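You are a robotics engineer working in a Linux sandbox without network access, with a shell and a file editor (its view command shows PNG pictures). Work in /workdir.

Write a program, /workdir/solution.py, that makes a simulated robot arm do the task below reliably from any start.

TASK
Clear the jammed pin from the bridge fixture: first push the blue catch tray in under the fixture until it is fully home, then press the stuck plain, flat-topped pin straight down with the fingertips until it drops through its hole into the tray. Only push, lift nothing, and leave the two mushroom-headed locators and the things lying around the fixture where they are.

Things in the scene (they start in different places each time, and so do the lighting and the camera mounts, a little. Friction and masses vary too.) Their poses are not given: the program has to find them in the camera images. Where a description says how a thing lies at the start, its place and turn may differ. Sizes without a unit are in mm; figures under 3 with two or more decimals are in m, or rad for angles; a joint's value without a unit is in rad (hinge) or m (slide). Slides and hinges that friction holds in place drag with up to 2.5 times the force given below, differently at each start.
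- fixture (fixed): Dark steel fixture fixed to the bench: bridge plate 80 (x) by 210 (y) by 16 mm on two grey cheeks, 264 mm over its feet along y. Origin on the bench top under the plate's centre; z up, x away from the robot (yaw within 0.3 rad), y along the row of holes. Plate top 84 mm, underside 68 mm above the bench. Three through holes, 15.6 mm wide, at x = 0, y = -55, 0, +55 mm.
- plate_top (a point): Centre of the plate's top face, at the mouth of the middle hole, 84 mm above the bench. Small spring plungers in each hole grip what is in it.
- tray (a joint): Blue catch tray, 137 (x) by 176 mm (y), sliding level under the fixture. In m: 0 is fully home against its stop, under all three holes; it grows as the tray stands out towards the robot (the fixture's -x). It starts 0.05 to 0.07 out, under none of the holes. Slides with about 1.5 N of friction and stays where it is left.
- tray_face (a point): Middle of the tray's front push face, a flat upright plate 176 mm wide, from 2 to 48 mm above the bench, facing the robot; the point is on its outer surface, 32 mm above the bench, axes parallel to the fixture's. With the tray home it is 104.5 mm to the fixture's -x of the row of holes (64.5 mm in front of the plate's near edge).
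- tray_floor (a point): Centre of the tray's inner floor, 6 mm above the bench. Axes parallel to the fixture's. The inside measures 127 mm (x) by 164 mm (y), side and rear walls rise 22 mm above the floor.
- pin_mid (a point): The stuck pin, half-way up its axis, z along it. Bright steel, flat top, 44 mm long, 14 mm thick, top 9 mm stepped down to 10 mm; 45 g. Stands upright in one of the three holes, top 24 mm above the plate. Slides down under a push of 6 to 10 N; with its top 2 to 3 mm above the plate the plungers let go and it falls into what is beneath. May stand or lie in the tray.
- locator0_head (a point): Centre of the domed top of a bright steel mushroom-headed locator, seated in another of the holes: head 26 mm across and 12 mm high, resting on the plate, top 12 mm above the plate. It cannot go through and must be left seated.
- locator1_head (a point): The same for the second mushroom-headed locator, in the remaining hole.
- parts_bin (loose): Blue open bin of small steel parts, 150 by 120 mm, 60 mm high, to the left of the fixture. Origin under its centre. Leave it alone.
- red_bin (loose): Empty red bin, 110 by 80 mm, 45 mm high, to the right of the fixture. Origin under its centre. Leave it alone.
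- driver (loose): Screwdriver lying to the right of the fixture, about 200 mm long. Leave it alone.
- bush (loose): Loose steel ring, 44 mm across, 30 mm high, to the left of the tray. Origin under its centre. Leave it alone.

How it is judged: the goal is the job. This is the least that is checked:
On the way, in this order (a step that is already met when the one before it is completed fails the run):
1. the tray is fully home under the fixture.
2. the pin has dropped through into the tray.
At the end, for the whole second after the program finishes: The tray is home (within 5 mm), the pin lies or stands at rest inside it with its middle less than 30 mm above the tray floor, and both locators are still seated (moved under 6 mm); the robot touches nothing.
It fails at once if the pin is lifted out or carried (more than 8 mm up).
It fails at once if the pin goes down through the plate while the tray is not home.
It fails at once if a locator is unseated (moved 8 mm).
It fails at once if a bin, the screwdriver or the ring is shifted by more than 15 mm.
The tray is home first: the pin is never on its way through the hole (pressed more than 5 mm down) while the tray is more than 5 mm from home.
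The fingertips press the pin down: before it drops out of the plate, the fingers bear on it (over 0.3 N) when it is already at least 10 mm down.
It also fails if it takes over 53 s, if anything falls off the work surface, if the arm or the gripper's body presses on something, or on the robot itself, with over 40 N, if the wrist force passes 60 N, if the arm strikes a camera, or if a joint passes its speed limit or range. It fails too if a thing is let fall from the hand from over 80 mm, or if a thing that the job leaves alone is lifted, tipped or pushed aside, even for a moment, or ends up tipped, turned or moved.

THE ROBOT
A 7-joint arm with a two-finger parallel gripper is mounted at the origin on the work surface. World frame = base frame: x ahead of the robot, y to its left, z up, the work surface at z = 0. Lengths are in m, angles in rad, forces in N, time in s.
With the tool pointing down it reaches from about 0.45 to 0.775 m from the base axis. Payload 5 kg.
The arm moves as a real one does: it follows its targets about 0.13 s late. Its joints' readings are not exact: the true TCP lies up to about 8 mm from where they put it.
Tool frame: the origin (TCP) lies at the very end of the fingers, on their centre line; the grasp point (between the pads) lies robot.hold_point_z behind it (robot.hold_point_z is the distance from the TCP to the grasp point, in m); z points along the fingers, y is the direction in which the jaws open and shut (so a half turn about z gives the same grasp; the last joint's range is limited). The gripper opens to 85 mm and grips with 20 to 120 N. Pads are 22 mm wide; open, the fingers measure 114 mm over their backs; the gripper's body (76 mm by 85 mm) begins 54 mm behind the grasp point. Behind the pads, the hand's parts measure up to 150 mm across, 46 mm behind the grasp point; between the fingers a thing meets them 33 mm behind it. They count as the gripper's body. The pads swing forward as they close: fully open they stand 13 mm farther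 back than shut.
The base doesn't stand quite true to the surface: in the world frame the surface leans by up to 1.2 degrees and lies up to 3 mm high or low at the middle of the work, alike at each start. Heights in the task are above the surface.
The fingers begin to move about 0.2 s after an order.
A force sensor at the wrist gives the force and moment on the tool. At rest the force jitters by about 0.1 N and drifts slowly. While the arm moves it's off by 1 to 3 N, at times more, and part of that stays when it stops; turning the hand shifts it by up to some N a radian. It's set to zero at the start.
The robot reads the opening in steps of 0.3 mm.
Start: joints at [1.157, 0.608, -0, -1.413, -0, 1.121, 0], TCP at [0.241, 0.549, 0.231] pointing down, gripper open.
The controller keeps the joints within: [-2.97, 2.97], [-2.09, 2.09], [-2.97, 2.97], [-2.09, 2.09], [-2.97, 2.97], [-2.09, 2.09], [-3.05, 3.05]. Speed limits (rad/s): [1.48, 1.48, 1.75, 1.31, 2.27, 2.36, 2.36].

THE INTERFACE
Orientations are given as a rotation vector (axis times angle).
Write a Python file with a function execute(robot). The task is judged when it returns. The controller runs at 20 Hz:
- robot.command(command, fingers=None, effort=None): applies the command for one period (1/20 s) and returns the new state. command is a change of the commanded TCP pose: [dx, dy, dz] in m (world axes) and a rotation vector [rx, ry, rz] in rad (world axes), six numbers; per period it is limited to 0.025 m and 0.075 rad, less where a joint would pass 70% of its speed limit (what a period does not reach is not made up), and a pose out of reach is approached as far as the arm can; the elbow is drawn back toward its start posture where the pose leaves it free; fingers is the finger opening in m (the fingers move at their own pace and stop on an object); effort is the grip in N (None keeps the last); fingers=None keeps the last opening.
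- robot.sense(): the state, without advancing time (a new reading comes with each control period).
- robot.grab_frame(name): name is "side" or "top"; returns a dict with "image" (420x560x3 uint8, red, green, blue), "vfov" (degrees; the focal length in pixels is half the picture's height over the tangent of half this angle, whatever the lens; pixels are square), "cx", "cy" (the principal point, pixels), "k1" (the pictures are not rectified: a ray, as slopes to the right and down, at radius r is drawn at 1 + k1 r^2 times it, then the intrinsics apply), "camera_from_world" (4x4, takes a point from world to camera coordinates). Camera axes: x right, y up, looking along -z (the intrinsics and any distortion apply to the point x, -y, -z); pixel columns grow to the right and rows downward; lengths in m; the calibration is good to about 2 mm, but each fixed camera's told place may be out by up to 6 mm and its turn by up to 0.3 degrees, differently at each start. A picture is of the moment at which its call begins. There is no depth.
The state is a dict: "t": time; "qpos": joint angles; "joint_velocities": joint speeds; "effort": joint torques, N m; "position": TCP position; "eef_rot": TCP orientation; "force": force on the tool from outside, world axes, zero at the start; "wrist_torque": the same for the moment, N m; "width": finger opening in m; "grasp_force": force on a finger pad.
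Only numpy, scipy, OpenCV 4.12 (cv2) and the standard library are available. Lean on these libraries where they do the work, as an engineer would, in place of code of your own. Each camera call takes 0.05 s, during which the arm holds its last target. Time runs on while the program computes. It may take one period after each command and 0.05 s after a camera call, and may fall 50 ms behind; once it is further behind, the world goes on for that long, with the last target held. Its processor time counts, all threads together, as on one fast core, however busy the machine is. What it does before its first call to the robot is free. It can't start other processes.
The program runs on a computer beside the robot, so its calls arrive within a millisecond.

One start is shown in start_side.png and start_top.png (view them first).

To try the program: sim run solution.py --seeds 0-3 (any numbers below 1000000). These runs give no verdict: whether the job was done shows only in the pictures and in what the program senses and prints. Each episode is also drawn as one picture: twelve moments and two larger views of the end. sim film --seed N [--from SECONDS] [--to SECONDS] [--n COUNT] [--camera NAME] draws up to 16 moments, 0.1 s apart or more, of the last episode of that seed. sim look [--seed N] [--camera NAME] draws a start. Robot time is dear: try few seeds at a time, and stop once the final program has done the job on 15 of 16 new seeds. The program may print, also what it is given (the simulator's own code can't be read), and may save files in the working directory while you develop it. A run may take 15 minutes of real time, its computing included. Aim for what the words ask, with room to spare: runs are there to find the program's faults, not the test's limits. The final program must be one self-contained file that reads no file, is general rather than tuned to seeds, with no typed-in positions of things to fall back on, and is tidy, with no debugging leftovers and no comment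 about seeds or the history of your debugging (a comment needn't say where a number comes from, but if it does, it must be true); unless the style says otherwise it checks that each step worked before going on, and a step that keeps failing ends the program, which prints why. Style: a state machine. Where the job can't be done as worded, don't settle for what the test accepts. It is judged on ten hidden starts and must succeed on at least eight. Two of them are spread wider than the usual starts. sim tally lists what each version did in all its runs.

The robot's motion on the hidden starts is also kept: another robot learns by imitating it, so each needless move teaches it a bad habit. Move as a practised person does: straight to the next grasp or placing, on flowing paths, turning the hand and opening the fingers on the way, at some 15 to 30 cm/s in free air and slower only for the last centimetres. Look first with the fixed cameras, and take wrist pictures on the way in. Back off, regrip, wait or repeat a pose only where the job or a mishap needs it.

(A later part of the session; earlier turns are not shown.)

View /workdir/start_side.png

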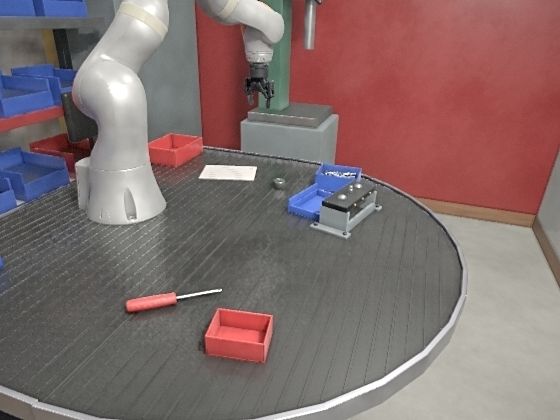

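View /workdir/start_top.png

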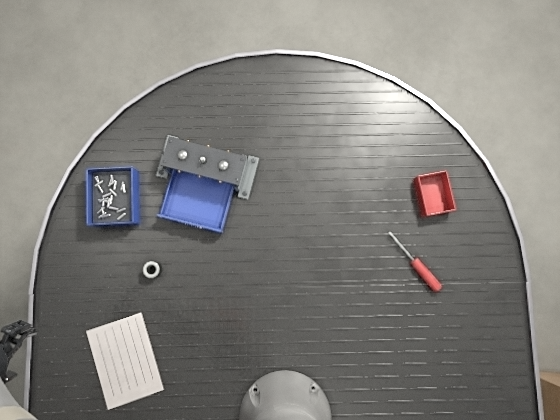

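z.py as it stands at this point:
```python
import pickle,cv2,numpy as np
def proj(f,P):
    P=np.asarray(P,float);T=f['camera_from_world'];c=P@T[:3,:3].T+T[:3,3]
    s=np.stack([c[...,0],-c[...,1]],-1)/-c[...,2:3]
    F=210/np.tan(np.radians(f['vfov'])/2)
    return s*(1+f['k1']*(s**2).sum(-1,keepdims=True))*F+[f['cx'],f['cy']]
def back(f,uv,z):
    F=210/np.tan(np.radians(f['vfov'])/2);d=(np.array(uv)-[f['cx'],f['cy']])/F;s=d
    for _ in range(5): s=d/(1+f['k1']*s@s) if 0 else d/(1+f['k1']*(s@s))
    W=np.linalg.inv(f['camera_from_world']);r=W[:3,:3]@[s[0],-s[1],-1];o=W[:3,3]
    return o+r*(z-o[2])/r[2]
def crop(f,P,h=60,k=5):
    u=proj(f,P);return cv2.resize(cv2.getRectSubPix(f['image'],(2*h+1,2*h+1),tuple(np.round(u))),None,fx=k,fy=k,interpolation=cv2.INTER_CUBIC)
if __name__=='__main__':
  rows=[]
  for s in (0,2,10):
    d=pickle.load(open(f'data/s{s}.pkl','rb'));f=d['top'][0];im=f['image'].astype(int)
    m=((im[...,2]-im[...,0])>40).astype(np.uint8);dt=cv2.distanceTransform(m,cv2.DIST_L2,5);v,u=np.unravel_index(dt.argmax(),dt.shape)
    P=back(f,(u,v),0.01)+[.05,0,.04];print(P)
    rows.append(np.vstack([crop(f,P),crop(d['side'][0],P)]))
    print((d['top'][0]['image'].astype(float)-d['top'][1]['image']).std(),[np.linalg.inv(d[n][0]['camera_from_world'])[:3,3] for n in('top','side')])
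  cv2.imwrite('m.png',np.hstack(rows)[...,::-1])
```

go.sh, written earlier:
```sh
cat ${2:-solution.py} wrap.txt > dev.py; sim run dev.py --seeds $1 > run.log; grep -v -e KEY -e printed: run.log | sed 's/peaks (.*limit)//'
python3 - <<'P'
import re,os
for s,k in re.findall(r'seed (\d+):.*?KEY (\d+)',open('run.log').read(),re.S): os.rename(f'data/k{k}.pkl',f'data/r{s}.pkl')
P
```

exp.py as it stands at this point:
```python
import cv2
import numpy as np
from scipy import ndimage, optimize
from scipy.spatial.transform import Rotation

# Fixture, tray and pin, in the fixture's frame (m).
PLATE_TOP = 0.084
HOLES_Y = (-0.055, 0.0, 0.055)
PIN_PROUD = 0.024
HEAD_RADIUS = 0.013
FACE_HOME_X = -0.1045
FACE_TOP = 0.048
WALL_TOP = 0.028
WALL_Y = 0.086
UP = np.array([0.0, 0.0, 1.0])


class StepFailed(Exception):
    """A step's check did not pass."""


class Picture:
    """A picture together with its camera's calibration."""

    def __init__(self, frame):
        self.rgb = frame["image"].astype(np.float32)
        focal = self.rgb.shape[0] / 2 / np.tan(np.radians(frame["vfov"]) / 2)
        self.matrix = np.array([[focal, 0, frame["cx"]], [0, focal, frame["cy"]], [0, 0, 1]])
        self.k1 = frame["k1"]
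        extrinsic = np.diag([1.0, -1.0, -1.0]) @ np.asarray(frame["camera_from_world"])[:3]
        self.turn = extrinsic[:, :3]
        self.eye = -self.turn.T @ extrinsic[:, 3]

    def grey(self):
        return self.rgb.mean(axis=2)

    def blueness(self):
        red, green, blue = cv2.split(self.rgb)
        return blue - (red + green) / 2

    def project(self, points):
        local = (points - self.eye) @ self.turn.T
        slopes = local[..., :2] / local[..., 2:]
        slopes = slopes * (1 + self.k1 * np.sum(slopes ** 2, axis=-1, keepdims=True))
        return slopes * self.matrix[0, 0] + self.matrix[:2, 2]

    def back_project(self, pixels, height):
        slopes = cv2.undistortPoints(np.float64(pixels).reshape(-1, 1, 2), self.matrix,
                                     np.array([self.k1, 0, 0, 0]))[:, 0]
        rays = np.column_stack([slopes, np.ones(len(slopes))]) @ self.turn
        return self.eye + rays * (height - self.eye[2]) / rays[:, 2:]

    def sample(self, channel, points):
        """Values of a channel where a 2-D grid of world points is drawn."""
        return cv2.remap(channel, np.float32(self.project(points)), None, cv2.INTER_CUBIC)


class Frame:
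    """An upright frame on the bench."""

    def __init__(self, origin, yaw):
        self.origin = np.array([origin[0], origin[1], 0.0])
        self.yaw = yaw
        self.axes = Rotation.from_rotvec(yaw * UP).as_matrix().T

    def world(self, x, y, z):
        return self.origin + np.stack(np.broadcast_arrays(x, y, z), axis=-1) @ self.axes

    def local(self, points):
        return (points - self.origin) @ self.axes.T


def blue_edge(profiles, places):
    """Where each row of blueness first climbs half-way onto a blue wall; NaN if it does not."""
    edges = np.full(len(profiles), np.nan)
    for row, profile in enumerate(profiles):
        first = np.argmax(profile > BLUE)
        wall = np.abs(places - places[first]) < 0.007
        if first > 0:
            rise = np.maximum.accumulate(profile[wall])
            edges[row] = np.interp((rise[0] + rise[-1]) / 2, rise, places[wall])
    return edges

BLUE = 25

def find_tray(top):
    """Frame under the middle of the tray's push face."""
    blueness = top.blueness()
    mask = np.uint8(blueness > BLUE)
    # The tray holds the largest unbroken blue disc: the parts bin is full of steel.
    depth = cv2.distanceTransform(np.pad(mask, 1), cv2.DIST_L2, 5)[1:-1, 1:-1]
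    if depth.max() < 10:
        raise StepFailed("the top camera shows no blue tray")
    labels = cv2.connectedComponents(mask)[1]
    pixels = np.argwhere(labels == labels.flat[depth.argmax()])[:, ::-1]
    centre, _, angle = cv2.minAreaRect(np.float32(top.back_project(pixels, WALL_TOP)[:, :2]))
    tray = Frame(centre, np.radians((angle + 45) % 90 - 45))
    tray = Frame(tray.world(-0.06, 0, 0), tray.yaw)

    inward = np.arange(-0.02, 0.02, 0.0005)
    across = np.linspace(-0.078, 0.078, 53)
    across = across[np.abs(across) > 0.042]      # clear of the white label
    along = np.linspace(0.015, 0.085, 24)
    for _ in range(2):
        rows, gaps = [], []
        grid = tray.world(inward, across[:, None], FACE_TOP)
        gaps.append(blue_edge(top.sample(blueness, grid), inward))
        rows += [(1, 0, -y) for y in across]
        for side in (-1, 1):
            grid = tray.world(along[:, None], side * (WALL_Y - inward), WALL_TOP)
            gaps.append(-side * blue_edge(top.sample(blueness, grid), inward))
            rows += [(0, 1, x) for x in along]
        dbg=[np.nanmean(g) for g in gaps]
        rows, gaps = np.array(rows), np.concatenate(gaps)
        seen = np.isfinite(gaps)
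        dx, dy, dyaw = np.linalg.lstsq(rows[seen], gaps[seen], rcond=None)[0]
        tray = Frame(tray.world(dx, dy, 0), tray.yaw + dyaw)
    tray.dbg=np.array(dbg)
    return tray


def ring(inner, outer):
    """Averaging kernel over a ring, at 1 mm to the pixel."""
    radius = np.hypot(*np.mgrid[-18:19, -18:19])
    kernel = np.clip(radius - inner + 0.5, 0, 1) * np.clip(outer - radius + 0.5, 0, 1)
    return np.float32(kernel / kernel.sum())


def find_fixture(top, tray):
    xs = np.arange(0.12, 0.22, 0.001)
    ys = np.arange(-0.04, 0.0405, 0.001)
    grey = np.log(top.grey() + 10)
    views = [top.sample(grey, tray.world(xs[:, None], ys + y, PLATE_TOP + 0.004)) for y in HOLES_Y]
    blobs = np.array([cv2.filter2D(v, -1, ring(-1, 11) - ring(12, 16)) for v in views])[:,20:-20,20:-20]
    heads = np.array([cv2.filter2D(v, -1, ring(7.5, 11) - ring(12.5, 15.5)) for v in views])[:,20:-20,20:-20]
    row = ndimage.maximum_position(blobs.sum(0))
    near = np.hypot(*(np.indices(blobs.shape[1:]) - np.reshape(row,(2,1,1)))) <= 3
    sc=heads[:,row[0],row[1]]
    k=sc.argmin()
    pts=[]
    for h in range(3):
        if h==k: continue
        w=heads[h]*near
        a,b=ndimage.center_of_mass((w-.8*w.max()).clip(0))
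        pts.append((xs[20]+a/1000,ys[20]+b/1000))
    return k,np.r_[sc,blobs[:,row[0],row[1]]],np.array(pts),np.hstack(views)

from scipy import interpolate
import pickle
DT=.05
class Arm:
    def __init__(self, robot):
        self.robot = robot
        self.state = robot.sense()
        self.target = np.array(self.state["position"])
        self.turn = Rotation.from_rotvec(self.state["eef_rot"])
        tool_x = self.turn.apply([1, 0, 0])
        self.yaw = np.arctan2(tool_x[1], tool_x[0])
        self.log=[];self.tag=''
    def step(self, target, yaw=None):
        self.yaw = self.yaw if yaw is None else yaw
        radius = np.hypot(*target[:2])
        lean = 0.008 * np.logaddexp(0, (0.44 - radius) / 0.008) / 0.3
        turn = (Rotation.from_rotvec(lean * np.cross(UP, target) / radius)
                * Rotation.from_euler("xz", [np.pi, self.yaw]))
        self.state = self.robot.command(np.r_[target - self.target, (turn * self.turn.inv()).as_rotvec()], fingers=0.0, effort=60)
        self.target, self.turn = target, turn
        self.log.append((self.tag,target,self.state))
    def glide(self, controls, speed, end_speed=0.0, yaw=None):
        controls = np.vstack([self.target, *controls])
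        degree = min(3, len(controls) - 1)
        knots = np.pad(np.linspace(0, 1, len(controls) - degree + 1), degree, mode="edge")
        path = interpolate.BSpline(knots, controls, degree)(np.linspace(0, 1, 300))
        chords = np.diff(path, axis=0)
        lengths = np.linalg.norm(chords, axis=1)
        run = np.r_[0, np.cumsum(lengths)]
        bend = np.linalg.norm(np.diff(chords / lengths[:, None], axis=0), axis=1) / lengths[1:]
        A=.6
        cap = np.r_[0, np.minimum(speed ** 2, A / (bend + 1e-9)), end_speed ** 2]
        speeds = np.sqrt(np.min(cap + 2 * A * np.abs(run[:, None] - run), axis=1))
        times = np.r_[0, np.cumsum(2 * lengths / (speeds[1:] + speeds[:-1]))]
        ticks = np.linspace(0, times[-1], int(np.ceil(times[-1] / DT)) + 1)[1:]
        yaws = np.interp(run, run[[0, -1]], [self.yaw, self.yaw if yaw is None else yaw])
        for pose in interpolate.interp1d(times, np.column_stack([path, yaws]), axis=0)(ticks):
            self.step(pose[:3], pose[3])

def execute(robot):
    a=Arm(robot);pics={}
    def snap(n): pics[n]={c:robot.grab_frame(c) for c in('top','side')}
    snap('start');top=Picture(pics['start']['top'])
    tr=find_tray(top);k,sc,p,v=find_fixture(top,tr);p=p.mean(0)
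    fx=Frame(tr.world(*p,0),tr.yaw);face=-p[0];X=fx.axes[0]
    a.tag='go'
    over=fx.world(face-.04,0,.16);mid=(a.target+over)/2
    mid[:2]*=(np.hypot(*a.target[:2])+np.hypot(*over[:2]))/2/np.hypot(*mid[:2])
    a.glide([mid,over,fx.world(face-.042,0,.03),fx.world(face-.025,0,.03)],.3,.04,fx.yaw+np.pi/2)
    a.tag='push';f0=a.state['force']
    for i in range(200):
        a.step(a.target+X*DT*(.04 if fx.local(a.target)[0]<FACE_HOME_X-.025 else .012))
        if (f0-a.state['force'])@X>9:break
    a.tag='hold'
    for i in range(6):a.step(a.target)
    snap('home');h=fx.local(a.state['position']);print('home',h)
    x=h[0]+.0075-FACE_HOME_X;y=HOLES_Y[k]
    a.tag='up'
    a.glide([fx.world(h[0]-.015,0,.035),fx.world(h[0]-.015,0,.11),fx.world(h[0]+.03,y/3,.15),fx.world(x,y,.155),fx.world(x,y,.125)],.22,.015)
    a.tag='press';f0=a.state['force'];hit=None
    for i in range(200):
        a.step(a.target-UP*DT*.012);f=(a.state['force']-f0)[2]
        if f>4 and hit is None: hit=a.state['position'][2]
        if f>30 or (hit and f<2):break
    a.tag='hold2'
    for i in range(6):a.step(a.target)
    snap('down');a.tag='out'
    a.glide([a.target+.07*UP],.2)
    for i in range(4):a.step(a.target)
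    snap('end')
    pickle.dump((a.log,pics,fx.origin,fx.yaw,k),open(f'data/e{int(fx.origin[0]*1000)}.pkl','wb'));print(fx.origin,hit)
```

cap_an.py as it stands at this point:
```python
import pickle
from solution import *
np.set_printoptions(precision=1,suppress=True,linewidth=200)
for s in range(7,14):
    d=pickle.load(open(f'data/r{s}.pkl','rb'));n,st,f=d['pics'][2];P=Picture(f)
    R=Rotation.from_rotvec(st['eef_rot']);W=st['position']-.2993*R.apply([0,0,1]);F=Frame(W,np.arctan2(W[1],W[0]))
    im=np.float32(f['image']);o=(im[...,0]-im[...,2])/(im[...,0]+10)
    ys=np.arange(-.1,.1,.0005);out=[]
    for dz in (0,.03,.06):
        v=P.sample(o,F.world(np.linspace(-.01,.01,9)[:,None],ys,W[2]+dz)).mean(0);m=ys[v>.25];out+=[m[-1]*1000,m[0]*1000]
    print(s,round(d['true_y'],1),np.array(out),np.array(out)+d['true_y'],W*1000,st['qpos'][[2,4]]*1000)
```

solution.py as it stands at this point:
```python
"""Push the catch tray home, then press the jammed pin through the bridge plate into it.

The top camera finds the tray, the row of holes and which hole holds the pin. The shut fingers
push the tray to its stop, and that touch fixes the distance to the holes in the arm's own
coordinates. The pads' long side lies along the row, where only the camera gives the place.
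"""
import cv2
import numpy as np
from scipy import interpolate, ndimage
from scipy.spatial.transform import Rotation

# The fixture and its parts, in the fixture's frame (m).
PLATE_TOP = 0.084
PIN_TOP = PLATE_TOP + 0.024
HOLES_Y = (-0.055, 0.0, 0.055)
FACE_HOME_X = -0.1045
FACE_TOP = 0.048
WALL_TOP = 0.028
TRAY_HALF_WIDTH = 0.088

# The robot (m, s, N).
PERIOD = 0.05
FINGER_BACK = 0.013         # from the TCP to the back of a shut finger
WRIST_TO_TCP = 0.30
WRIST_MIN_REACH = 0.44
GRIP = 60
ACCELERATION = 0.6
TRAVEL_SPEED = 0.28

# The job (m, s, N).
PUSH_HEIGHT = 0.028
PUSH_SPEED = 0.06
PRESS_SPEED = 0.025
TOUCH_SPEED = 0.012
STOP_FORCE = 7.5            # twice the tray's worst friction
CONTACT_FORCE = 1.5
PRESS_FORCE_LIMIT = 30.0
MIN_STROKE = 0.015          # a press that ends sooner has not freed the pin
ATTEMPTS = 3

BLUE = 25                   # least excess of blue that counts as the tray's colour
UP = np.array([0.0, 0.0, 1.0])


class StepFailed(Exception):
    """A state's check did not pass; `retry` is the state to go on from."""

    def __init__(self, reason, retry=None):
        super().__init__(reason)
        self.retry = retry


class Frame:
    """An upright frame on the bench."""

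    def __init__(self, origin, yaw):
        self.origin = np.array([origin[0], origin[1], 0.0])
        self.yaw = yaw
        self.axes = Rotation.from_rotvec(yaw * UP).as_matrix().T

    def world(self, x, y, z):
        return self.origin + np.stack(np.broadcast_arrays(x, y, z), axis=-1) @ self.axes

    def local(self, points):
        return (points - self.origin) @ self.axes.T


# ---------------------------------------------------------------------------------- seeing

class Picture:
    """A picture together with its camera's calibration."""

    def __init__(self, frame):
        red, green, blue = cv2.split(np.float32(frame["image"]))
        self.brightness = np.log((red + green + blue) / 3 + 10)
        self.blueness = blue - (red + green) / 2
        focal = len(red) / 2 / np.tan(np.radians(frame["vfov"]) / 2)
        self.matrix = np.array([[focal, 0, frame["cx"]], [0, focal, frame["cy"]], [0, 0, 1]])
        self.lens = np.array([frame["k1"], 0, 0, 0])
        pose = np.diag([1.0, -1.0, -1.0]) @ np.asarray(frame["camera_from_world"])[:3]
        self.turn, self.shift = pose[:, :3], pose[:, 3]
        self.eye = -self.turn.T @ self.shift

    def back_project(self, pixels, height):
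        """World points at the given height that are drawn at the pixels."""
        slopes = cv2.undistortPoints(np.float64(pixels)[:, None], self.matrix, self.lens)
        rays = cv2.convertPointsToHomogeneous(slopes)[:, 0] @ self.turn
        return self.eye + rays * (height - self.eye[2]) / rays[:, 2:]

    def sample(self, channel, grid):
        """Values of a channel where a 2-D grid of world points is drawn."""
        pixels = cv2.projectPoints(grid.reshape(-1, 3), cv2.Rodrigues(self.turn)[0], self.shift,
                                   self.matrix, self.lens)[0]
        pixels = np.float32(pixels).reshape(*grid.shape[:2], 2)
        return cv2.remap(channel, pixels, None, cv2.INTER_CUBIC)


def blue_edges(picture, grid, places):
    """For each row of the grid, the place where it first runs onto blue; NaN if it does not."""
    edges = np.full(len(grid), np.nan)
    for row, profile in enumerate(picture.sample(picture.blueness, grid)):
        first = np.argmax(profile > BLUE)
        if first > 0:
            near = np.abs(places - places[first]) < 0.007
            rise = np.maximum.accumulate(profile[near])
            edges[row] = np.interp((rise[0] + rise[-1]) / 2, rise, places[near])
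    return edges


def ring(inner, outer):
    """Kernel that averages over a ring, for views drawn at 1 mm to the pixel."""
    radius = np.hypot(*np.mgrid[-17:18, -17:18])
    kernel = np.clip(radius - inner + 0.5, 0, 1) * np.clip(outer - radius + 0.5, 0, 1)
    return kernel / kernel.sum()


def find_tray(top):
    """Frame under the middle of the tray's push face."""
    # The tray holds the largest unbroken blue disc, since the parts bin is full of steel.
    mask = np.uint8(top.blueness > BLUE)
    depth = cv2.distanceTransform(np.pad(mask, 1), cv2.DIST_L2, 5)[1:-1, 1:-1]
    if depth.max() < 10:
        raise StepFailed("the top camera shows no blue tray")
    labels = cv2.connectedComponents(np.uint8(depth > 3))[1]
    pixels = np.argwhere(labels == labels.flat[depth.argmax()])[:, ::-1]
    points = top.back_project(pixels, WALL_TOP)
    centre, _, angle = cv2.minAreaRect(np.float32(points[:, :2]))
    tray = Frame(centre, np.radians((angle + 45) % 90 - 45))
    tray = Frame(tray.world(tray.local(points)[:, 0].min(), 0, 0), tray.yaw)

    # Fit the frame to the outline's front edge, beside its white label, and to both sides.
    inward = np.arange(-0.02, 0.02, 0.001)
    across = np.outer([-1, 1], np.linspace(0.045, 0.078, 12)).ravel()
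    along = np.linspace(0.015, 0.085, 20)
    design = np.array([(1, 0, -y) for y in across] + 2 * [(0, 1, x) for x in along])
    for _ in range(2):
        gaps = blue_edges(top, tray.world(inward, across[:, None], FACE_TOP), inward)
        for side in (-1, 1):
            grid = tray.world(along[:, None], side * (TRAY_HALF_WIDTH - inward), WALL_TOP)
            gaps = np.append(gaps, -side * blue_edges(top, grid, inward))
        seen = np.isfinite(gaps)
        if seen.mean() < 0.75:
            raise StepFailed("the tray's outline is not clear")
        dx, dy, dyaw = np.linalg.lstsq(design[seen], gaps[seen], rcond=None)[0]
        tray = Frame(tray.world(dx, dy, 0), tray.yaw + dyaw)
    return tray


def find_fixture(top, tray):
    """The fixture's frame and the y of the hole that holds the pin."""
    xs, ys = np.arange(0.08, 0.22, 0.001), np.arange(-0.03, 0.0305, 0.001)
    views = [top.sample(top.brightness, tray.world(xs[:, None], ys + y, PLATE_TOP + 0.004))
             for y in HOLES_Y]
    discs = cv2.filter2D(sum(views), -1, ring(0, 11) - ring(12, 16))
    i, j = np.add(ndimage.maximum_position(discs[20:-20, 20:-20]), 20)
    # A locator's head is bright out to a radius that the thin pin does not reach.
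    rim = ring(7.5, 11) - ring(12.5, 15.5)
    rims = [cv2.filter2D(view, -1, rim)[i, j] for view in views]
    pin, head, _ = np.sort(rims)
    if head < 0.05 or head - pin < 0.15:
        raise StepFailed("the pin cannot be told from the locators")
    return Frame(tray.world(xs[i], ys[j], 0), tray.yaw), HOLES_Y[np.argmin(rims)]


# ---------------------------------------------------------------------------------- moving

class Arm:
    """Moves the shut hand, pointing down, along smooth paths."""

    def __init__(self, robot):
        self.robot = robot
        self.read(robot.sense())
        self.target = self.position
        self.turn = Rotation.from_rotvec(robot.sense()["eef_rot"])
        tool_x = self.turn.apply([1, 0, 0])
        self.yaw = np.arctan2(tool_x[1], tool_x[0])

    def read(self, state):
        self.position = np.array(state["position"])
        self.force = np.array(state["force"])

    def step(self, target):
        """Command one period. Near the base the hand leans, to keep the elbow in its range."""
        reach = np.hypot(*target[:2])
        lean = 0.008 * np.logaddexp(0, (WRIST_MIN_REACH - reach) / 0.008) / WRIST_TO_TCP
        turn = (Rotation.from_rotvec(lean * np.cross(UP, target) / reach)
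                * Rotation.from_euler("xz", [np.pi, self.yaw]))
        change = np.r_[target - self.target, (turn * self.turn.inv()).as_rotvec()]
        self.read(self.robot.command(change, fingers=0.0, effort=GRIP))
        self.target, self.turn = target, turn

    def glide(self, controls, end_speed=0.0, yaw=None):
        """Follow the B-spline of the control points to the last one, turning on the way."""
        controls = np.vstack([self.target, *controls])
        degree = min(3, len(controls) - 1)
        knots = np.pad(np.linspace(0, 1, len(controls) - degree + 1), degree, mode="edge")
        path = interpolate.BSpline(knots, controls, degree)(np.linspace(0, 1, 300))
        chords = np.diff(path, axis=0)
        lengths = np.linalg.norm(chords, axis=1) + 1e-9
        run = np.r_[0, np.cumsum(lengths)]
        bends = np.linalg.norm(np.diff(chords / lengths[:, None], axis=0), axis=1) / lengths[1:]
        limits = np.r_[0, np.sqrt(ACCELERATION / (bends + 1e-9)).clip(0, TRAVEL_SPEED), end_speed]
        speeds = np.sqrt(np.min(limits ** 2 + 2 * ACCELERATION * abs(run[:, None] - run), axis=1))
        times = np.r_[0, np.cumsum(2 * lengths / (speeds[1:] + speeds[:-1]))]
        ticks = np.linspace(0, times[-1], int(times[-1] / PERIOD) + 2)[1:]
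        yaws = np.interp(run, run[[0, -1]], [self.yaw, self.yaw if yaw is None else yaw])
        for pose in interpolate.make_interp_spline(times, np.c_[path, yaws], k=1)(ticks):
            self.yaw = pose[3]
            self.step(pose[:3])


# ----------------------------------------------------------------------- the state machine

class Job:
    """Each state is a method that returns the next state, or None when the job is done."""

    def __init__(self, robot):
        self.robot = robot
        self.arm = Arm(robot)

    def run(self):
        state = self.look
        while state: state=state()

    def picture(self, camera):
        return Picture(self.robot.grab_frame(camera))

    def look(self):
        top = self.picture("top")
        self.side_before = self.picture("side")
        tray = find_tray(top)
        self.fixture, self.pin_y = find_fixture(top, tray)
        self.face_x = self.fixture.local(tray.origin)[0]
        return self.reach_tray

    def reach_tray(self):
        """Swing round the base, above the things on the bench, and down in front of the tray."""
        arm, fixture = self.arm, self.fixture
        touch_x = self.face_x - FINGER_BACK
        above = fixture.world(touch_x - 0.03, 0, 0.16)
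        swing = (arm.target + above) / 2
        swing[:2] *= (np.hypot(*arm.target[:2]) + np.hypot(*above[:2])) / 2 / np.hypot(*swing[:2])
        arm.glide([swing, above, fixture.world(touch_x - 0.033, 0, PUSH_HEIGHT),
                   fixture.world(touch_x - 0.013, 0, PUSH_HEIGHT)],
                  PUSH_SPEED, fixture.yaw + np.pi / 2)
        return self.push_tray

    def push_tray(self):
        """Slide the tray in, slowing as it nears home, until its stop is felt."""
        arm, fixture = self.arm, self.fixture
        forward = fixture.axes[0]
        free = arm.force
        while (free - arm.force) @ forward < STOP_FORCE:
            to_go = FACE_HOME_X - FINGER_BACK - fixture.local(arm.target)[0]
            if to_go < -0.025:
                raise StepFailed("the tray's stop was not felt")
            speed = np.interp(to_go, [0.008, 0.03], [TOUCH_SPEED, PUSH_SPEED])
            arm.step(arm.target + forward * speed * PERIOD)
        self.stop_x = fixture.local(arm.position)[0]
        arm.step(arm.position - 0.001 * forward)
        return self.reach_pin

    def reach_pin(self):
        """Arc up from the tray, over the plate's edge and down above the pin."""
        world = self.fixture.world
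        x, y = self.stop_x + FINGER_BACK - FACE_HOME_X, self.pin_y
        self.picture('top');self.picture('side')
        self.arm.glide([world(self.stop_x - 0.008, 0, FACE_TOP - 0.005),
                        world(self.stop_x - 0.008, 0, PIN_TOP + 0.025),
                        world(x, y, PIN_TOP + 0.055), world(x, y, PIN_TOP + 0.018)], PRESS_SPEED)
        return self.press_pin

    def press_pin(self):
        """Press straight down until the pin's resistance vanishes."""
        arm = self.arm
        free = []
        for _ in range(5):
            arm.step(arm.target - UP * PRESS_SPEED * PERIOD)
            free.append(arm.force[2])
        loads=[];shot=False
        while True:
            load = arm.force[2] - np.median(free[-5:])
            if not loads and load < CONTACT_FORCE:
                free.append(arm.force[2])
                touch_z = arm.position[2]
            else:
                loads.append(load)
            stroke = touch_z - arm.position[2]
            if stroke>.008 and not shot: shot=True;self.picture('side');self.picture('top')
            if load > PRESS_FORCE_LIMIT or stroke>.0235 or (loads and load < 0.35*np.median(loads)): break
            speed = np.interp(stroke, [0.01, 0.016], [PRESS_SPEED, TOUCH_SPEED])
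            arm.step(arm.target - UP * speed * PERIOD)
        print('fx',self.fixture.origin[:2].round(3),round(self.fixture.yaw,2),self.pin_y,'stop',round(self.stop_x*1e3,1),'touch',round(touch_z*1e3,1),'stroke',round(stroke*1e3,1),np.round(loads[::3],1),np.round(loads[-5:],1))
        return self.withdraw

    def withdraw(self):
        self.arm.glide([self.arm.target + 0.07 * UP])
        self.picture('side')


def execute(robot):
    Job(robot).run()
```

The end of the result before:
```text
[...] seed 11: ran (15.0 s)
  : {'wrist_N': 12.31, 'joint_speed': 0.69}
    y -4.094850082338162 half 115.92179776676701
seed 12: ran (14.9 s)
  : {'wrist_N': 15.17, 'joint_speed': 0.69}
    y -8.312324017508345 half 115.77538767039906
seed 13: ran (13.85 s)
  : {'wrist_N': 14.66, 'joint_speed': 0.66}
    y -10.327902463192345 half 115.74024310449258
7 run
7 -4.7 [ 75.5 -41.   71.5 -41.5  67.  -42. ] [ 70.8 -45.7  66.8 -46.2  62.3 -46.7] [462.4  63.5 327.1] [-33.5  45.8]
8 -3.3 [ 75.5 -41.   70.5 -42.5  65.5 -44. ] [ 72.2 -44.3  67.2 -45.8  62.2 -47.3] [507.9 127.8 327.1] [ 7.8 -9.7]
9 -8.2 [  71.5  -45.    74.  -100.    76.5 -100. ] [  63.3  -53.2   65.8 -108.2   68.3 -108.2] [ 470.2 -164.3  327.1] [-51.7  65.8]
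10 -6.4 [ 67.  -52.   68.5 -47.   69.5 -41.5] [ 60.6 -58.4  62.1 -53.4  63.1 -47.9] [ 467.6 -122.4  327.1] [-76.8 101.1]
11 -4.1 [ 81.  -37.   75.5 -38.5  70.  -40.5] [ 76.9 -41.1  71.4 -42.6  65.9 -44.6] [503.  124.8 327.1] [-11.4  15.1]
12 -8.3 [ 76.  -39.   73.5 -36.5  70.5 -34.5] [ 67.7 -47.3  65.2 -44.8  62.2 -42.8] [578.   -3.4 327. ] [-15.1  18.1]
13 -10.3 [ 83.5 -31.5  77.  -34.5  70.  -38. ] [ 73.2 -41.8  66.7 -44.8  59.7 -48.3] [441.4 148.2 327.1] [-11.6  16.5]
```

```bash
cd /workdir; mkdir -p pr; cp data/r{7,8,9,10,11,12,13}.pkl pr/; cat > cap_an.py <<'E'
import pickle
from solution import *
np.set_printoptions(precision=1,suppress=True,linewidth=200)
for ax in (0,1):
 for dz in (-.02,0,.01,.02,.03,.04,.05,.055,.06):
  out=[];lv=[]
  for s in range(7,14):
    d=pickle.load(open(f'pr/r{s}.pkl','rb'));n,st,f=d['pics'][2];P=Picture(f);fx=Frame(d['o'],d['yaw'])
    R=Rotation.from_rotvec(st['eef_rot']);W=st['position']-.3*R.apply([0,0,1]);F=Frame(W,np.arctan2(W[1],W[0]))
    e=F.axes@(np.array([d['stop_x']+FINGER_BACK-FACE_HOME_X,d['true_y']/1000,0])@fx.axes)
    im=np.float32(f['image']);o=(im[...,0]-im[...,1])/(im[...,0]+10)
    r=np.arange(.03,.11,.0005);t=np.linspace(-.01,.01,9)[:,None]
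    v=P.sample(o,F.world(*((r,t+.01) if ax==0 else (t,r)),W[2]+dz)).mean(0)
    out.append((r[np.argmax(v<.15)]+e[ax])*1000);lv.append(v[:30].min()*100)
  print(ax,dz,np.array(out),np.mean(out).round(1),np.std(out).round(2),np.array(lv))
E
python3 cap_an.py
```

```text
0 -0.02 [74.  75.6 77.8 72.8 78.7 79.3 70.7] 75.6 2.99 [32.9 38.4 37.5 38.9 40.4 29.3 37. ]
0 0 [70.5 71.1 73.8 69.8 74.2 73.8 67.7] 71.6 2.28 [31.5 38.4 38.2 39.3 40.6 30.4 37.3]
0 0.01 [68.5 69.1 71.3 68.3 71.7 71.3 66.2] 69.5 1.89 [31.1 38.5 38.5 39.7 40.9 31.2 37.5]
0 0.02 [66.5 66.6 69.3 66.8 69.7 68.3 64.2] 67.3 1.76 [30.7 38.6 38.9 39.9 41.1 31.9 37.8]
0 0.03 [64.5 64.6 66.8 65.3 67.2 65.8 62.7] 65.3 1.42 [30.3 38.6 39.4 40.1 41.4 32.3 37.9]
0 0.04 [63.  62.1 64.8 63.8 64.7 62.8 61.2] 63.2 1.23 [29.9 38.9 40.1 40.3 41.8 33.  38. ]
0 0.05 [61.  60.1 62.3 62.3 62.2 60.3 59.2] 61.1 1.16 [29.5 39.3 40.5 40.4 41.8 33.9 38. ]
0 0.055 [60.  59.1 61.3 61.3 61.2 58.8 58.7] 60.1 1.12 [29.2 39.5 40.7 40.5 41.9 34.3 38.1]
0 0.06 [59.  58.1 59.8 60.8 60.2 57.3 57.7] 59.0 1.24 [28.9 39.8 40.9 40.7 41.9 34.7 38.1]
1 -0.02 [75.  76.9 61.1 64.5 78.7 70.4 81.8] 72.6 7.05 [25.9 37.3 19.3 35.6 36.6 37.8 19.6]
1 0 [72.  73.4 63.1 65.5 75.2 69.4 77.3] 70.9 4.76 [29.1 37.8 21.5 36.1 38.1 37.6 21.9]
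1 0.01 [70.5 71.9 63.6 66.  73.2 68.9 74.8] 69.9 3.68 [30.4 38.1 23.1 36.3 38.4 37.5 23.1]
1 0.02 [69.5 70.4 64.6 66.5 71.7 67.9 72.8] 69.1 2.69 [31.8 38.4 24.6 36.6 38.5 37.2 24.1]
1 0.03 [68.  68.4 65.1 66.5 69.7 67.4 70.3] 67.9 1.66 [33.  38.4 26.4 36.8 38.5 37.1 25.3]
1 0.04 [66.5 66.9 66.1 67.  67.7 66.4 68.3] 67.0 0.73 [34.1 38.4 28.2 37.  38.8 36.9 25.6]
1 0.05 [65.  64.9 66.6 67.5 65.7 65.4 65.8] 65.9 0.88 [35.  38.3 29.8 37.1 39.  36.7 25.5]
1 0.055 [64.5 64.4 67.1 67.5 64.7 64.9 64.8] 65.4 1.23 [35.4 38.2 30.6 37.2 39.  36.6 25.5]
1 0.06 [64.  63.4 67.6 68.  64.2 64.4 63.8] 65.1 1.78 [35.7 38.2 31.4 37.3 39.1 36.6 25.5]
```

```bash
cd /workdir; python3 - <<'E'
s=open('solution.py').read()
def rep(a,b):
    global s
    assert a in s,a
    s=s.replace(a,b)
rep(s[s.index('The top camera finds'):s.index('"""\nimport')],'''The top camera finds the tray, the row of holes and which hole holds the pin. The shut fingers
push the tray to its stop. There the camera also sees the arm's wrist, which shows by how much
camera and arm disagree, and so whether the tray is really home and where to press. The wrist
force tells when the pin is met and when it drops.
''')
rep('''WRIST_MIN_REACH = 0.44
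''','''WRIST_MIN_REACH = 0.44      # from the base axis
CAP_HEIGHT = 0.045          # outline of the orange wrist cap: above the wrist's centre,
CAP_EDGES = (0.062, 0.0665)  # and outward and to the left of it
''')
rep('''TRAVEL_SPEED = 0.28

''','''
''')
rep('''PUSH_SPEED =''','''SWING_SPEED = 0.28
HOP_SPEED = 0.2
PUSH_SPEED =''')
rep('''PRESS_FORCE_LIMIT = 30.0
MIN_STROKE = 0.015          # a press that ends sooner has not freed the pin
ATTEMPTS = 3
''','''PRESS_FORCE_LIMIT = 20.0
BUMP_FORCE = 15.0
HOME_TOLERANCE = 0.005
SIGHT_ERROR = 0.02          # most by which the camera and the arm can disagree
FULL_STROKE = 0.02          # the arm's lag adds the last 2 mm
MIN_STROKE = 0.016          # if the pin's resistance ends sooner, the fingers slipped off
ATTEMPTS = 3
RETRY_SHIFTS = (-0.01, 0.01)  # along the row, for the second and third press
''')
rep('''UP = np''','''ORANGE = 0.15               # least share of red over green that counts as the cap's colour
UP = np''')
rep('''        focal = len''','''        self.orangeness = (red - green) / (red + 10)
        focal = len''')
rep('''`retry` is the state to go on from."""''','''`retry` is the state to go on from, if there is one."""''')
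rep('''HOLES_Y[np.argmin(rims)]
''','''HOLES_Y[np.argmin(rims)]


def find_arm_offset(top, wrist):
    """What to add to a place seen by the camera to get it in the arm's coordinates.

    `wrist` is the wrist's centre by the joints' readings. None if the cap is not clear.
    """
    frame = Frame(wrist, np.arctan2(wrist[1], wrist[0]))
    beyond = np.arange(-SIGHT_ERROR, SIGHT_ERROR, 0.0005)
    band = np.linspace(-0.01, 0.01, 9)[:, None]
    offset = []
    for x, y in ((CAP_EDGES[0] + beyond, band + 0.01), (band, CAP_EDGES[1] + beyond)):
        view = top.sample(top.orangeness, frame.world(x, y, wrist[2] + CAP_HEIGHT))
        on_cap = np.median(view, axis=0) > ORANGE
        if on_cap[-1] or not on_cap.any():
            return None
        offset.append(-beyond[np.flatnonzero(on_cap)[-1] + 1])
    return offset @ frame.axes[:2]
''')
rep('''        self.read(robot.sense())
        self.target = self.position
        self.turn = Rotation.from_rotvec(robot.sense()["eef_rot"])
''','''        state = robot.sense()
        self.read(state)
        self.target = self.position
        self.turn = Rotation.from_rotvec(state["eef_rot"])
''')
rep('''        self.force = np.array(state["force"])
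''','''        self.force = np.array(state["force"])
        pointing = Rotation.from_rotvec(state["eef_rot"]).apply([0, 0, 1])
        self.wrist = self.position - WRIST_TO_TCP * pointing
''')
rep('def glide(self, controls, end','def glide(self, controls, speed, end')
rep('TRAVEL_SPEED','speed')
rep('''        for pose in interpolate''','''        force_limit = np.linalg.norm(self.force) + BUMP_FORCE
        for pose in interpolate''')
rep('''            self.step(pose[:3])
''','''            self.step(pose[:3])
            if np.linalg.norm(self.force) > force_limit:
                self.step(self.position)
                raise StepFailed("the hand met something on its way")
''')
s=s[:s.index('class Job')]+'''class Job:
    """Each state is a method that returns the next state or raises StepFailed.

    look -> reach_tray -> push_tray -> confirm_home -> reach_pin -> press_pin -> withdraw
    A failed press goes through aim_again; a state that keeps failing goes to withdraw.
    """

    def __init__(self, robot):
        self.robot = robot
        self.arm = Arm(robot)
        self.failures = Counter()
        self.fixture = None         # its frame
        self.pin_y = None           # the pin's hole
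        self.face_x = None          # the tray's push face at the start
        self.stop = None            # the TCP when the tray stopped
        self.touch_z = -np.inf      # the TCP's height when it met the pin

    def run(self):
        state = self.look
        while state is not None:
            try:
                state = state()
            except StepFailed as failure:
                state = self.recover(state, failure)

    def recover(self, state, failure):
        self.failures[state] += 1
        if failure.retry is not None and self.failures[state] < ATTEMPTS:
            print(f"{state.__name__}: {failure}; trying again")
            return failure.retry
        print(f"Stopped in {state.__name__}: {failure}")
        return None if state in (self.look, self.withdraw) else self.withdraw

    def look(self):
        """Find the tray, the fixture and the pin before moving."""
        top = Picture(self.robot.grab_frame("top"))
        try:
            tray = find_tray(top)
            self.fixture, self.pin_y = find_fixture(top, tray)
        except StepFailed as failure:
            failure.retry = self.look
            raise
        self.face_x = self.fixture.local(tray.origin)[0]
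        return self.reach_tray

    def reach_tray(self):
        """Swing round the base, above the things on the bench, and down in front of the tray.

        The hand turns so that the pads' long side lies along the row of holes.
        """
        arm, world = self.arm, self.fixture.world
        touch_x = self.face_x - FINGER_BACK
        above = world(touch_x - 0.03, 0, 0.16)
        swing = (arm.target + above) / 2
        swing[:2] *= (np.hypot(*arm.target[:2]) + np.hypot(*above[:2])) / 2 / np.hypot(*swing[:2])
        arm.glide([swing, above, world(touch_x - 0.033, 0, PUSH_HEIGHT),
                   world(touch_x - 0.013, 0, PUSH_HEIGHT)],
                  SWING_SPEED, PUSH_SPEED, self.fixture.yaw + np.pi / 2)
        return self.push_tray

    def push_tray(self):
        """Slide the tray in, slowing near home, until it stops; harder if it stuck before."""
        arm, forward = self.arm, self.fixture.axes[0]
        limit = STOP_FORCE * (1 + self.failures[self.confirm_home] / 2)
        free = arm.force
        while (free - arm.force) @ forward < limit:
            to_go = FACE_HOME_X - FINGER_BACK - self.fixture.local(arm.position)[0]
            if to_go < -SIGHT_ERROR:
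                raise StepFailed("the tray's stop was not felt")
            speed = np.interp(to_go, [0.012, 0.036], [TOUCH_SPEED, PUSH_SPEED])
            arm.step(arm.target + forward * speed * PERIOD)
        self.stop = arm.position
        arm.step(arm.position - 0.001 * forward)
        return self.confirm_home

    def confirm_home(self):
        """Check that the tray stopped at home, and put the fixture in the arm's coordinates."""
        fixture = self.fixture
        offset = find_arm_offset(Picture(self.robot.grab_frame("top")), self.arm.wrist)
        if offset is None:
            raise StepFailed("the top camera does not show the wrist", self.confirm_home)
        past_home = fixture.local(self.stop)[0] + FINGER_BACK - FACE_HOME_X
        offset_x, offset_y, _ = fixture.axes @ offset
        short = offset_x - past_home
        if short > HOME_TOLERANCE:
            raise StepFailed(f"the tray sticks {short * 1000:.0f} mm from home", self.push_tray)
        self.fixture = Frame(fixture.world(past_home, offset_y, 0), fixture.yaw)
        return self.reach_pin

    def reach_pin(self):
        """Arc up from the tray, over the plate's edge and down above the pin."""
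        world = self.fixture.world
        clear_x = FACE_HOME_X - FINGER_BACK - 0.008
        y = self.fixture.local(self.arm.target)[1]
        self.arm.glide([world(clear_x, y, FACE_TOP - 0.005), world(clear_x, y, PIN_TOP + 0.025),
                        world(0, self.pin_y, PIN_TOP + 0.055),
                        world(0, self.pin_y, PIN_TOP + 0.016)], HOP_SPEED, PRESS_SPEED)
        return self.press_pin

    def press_pin(self):
        """Press straight down; the pin has dropped if it resists all the way and then lets go."""
        arm = self.arm
        free, loads = [], []
        for _ in range(5):
            arm.step(arm.target - UP * PRESS_SPEED * PERIOD)
            free.append(arm.force[2])
        astray = (arm.position - arm.target) * [1, 1, 0]
        if np.linalg.norm(astray) > 0.005:
            raise StepFailed("the arm did not get above the pin")

        pressed = 0.0
        while True:
            height, load = arm.position[2], arm.force[2] - np.median(free[-5:])
            bearing = load > max(CONTACT_FORCE, np.median(loads) / 2 if loads else 0)
            if bearing:
                loads.append(load)
                self.touch_z = max(self.touch_z, height)
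                pressed = self.touch_z - height
            elif not loads:
                free.append(arm.force[2])
            stroke = self.touch_z - height
            if load > PRESS_FORCE_LIMIT:
                arm.step(arm.position + 0.001 * UP)
                raise StepFailed(f"the press is blocked {stroke * 1000:.0f} mm down",
                                 self.aim_again)
            if np.isinf(stroke) and height < PIN_TOP - 0.016:
                raise StepFailed("the fingers did not meet the pin", self.aim_again)
            if stroke > FULL_STROKE and not bearing:
                break
            speed = np.interp(stroke, [0.01, 0.016], [PRESS_SPEED, TOUCH_SPEED])
            arm.step(arm.target - UP * speed * PERIOD)
        if pressed < MIN_STROKE:
            raise StepFailed("the fingers lost the pin before it dropped", self.aim_again)
        print("The tray is home and the pin has dropped through.")
        return self.withdraw

    def aim_again(self):
        """Rise clear of the pin and come down a little farther along the row."""
        world = self.fixture.world
        y = self.pin_y + RETRY_SHIFTS[self.failures[self.press_pin] - 1]
        self.arm.glide([np.r_[self.arm.target[:2], PIN_TOP + 0.04], world(0, y, PIN_TOP + 0.04),
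                        world(0, y, PIN_TOP + 0.016)], HOP_SPEED, PRESS_SPEED)
        return self.press_pin

    def withdraw(self):
        """Lift the hand clear."""
        self.arm.glide([self.arm.target + 0.06 * UP], HOP_SPEED)
        return None


def execute(robot):
    Job(robot).run()
'''
rep('import cv2\n','from collections import Counter\n\nimport cv2\n')
open('solution.py','w').write(s)
E
cat > an.py <<'E'
import pickle,sys
from solution import *
from z import crop
np.set_printoptions(precision=1,suppress=True,linewidth=200)
a,b=map(int,sys.argv[1].split('-'));T=[]
for s in range(a,b+1):
    d=pickle.load(open(f'data/r{s}.pkl','rb'));top=Picture(d['pics'][0][2]);fx,py=find_fixture(top,find_tray(top));f2=Frame(d['o'],d['yaw'])
    n,st,f=[p for p in d['pics'] if p[0]=='top'][-1];W=st['position']-.3*Rotation.from_rotvec(st['eef_rot']).apply([0,0,1])
    off=fx.axes@find_arm_offset(Picture(f),W);L=d['log'];P=np.array([f2.local(l['position']) for l in L]);F=np.array([l['force'] for l in L]);t=np.array([l['t'] for l in L])
    m=(P[:,0]>-.01);ld=m&(P[:,2]<.11)&(F[:,2]>1.8);q=np.array([l['qpos'] for l in L])
    print(s,fx.origin[:2]*1e3,'yaw %.2f'%fx.yaw,'off',off[:2]*1e3,'short %.1f touch %.1f borne %.1f deepest %.1f Fz %.1f q4 %.2f q7 %.2f gap %.2f'%((off[0]-fx.local(d['o'])[0])*1e3,d['touch_z']*1e3,(d['touch_z']-P[ld,2].min())*1e3,(d['touch_z']-P[m,2].min())*1e3,F[m,2].max(),q[:,3].min(),abs(q[:,6]).max(),np.diff(t).max()))
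    T.append(crop(d['pics'][-1][2],fx.world(-.03,0,.06),45,5))
while len(T)%4:T.append(T[0]*0)
cv2.imwrite('m.png',np.vstack([np.hstack(T[i:i+4]) for i in range(0,len(T),4)])[...,::-1])
E
sed -i "s/    try: j.run()/    try: j.run();t.grab_frame('side')/" wrap.txt; bash go.sh 18-23 | grep -v drawn; python3 an.py 18-23
```

View /workdir/m.png

```text
seed 18: ran (10.35 s)
  : {'wrist_N': 9.92, 'joint_speed': 0.45}
    The tray is home and the pin has dropped through.
seed 19: ran (10.35 s)
  : {'wrist_N': 15.63, 'joint_speed': 0.52}
    The tray is home and the pin has dropped through.
seed 20: ran (10.4 s)
  : {'wrist_N': 12.69, 'joint_speed': 0.55}
    The tray is home and the pin has dropped through.
seed 21: ran (10.3 s)
  : {'wrist_N': 12.49, 'joint_speed': 0.5}
    The tray is home and the pin has dropped through.
seed 22: ran (11.1 s)
  : {'wrist_N': 11.1, 'joint_speed': 0.55}
    The tray is home and the pin has dropped through.
seed 23: ran (10.35 s)
  : {'wrist_N': 13.09, 'joint_speed': 0.48}
    The tray is home and the pin has dropped through.
6 run
18 [596.8  74.9] yaw -0.23 off [-0.6 -6.9] short -1.5 touch 103.3 borne 17.5 deepest 21.0 Fz 4.9 q4 -2.01 q7 1.24 gap 0.10
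19 [685.5  78.9] yaw -0.24 off [ -0.  -12.1] short 1.3 touch 102.1 borne 16.7 deepest 21.0 Fz 3.5 q4 -1.85 q7 1.23 gap 0.10
20 [677.7  35.5] yaw 0.01 off [-0.8 -4. ] short 0.6 touch 103.3 borne 18.2 deepest 20.9 Fz 4.2 q4 -1.91 q7 1.52 gap 0.10
21 [636.8 -45.2] yaw -0.23 off [ -5.4 -13.8] short 0.0 touch 102.0 borne 17.5 deepest 21.0 Fz 4.8 q4 -2.00 q7 1.44 gap 0.10
22 [ 615.4 -162.1] yaw 0.08 off [-3.6 -5.5] short -0.7 touch 100.8 borne 17.5 deepest 21.0 Fz 4.3 q4 -1.99 q7 2.12 gap 0.10
23 [591.  -58.8] yaw -0.22 off [-2.9 -1. ] short 0.6 touch 102.1 borne 17.5 deepest 21.0 Fz 5.0 q4 -2.01 q7 1.49 gap 0.10
```

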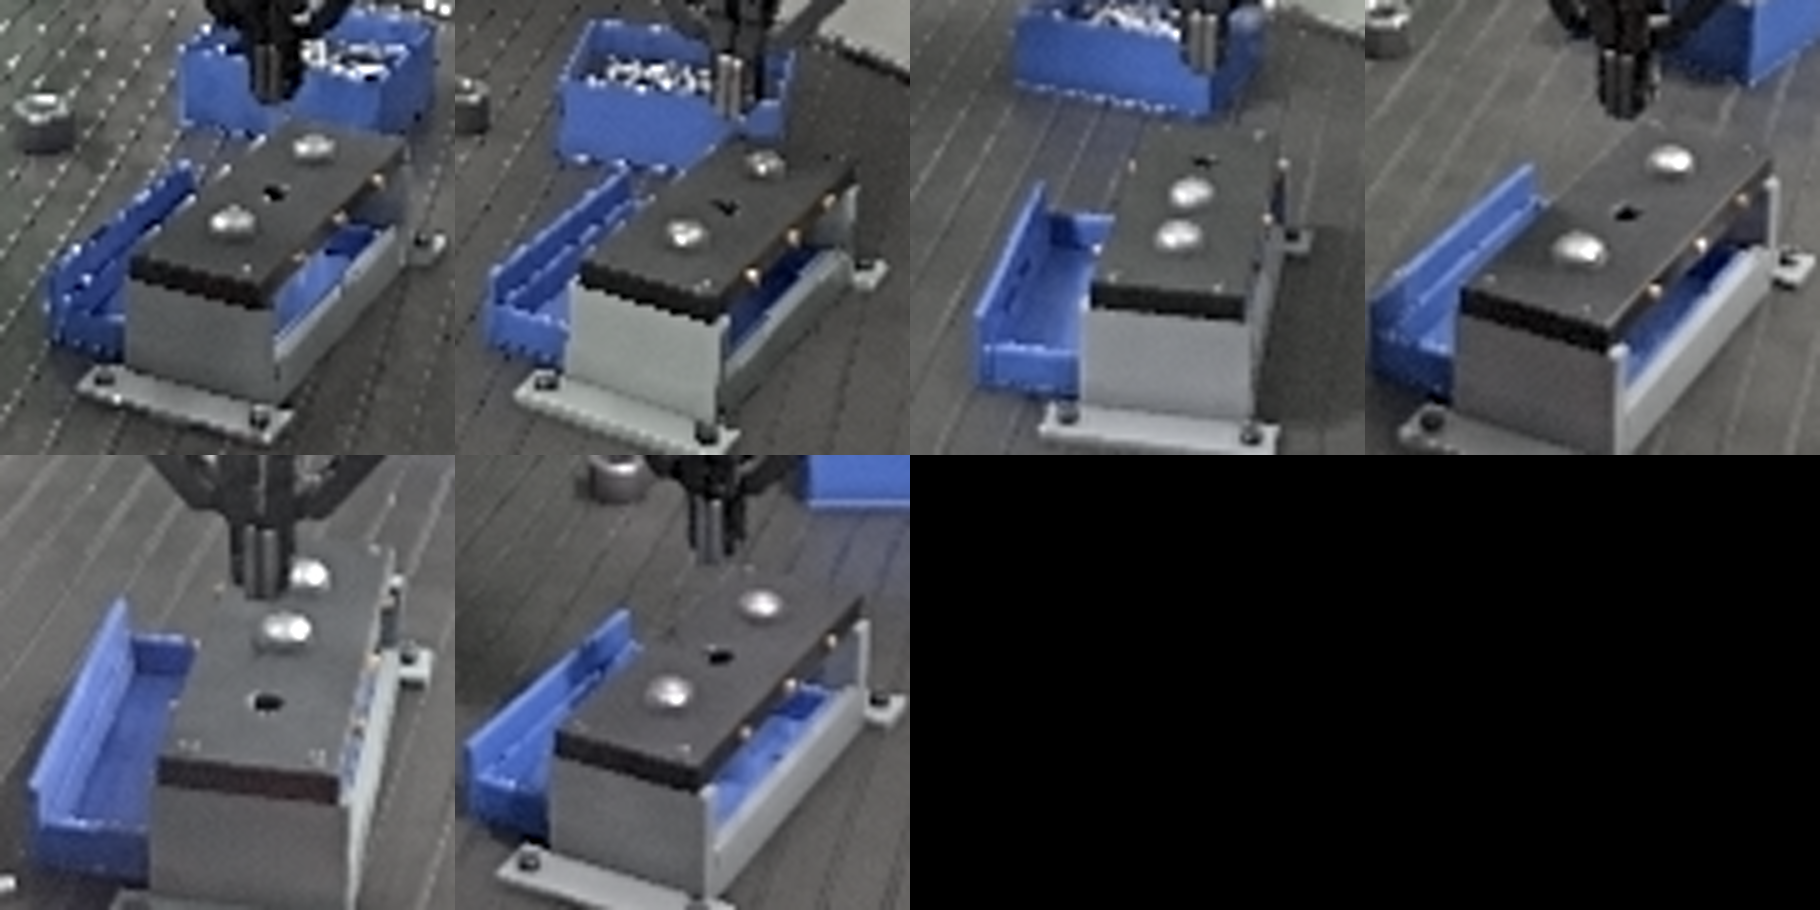

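```bash
cd /workdir; python3 - <<'E'
s=open('solution.py').read()
s=s.replace("SIGHT_ERROR = 0.02          #","SIGHT_ERROR = 0.025         #").replace("MIN_STROKE = 0.016","MIN_STROKE = 0.014").replace("# the arm's lag adds the last 2 mm","# the lagging arm runs on a little farther")
open('solution.py','w').write(s)
E
cp solution.py probe.py; cat >> probe.py <<'E'

_rp,_wd=Job.reach_pin,Job.withdraw
def rp(self):
    self.pin_y+=.022;n=_rp(self);self.pin_y-=.022;return n
def wd(self):
    _wd(self);a=self.arm;w=self.fixture.world
    a.glide([w(-.084,0,.17)],.06,yaw=self.fixture.yaw);a.glide([w(-.084,0,.034)],.1);a.glide([w(-.19,0,.034)],.06);a.glide([w(-.19,0,.2),np.array([.42,.1,.23]),np.array([.3,.45,.23])],.25)
    for i in range(6):a.step(a.target)
    self.robot.grab_frame('top')
Job.reach_pin,Job.withdraw=rp,wd
E
bash go.sh 0-1 probe.py | grep -v drawn; python3 - <<'E'
import pickle,cv2,numpy as np
from z import crop
D=[pickle.load(open(f'data/r{s}.pkl','rb')) for s in (0,1)]
cv2.imwrite('m.png',np.hstack([crop(d['pics'][-2][2],d['o']+[-.08,0,.04]) for d in D])[...,::-1])
E
```

View /workdir/m.png

```text
seed 0: ran (17.05 s)
  : {'wrist_N': 58.14, 'joint_speed': 0.52}
    press_pin: the fingers did not meet the pin; trying again
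    The tray is home and the pin has dropped through.
    Stopped in wd: the hand met something on its way
seed 1: stopped at 16.43 s: the force at the wrist passed 60 N (16.43 s)
  : {'wrist_N': 60.03, 'joint_speed': 0.56}
    press_pin: the fingers did not meet the pin; trying again
    The tray is home and the pin has dropped through.
    Stopped in wd: the hand met something on its way
2 run
```

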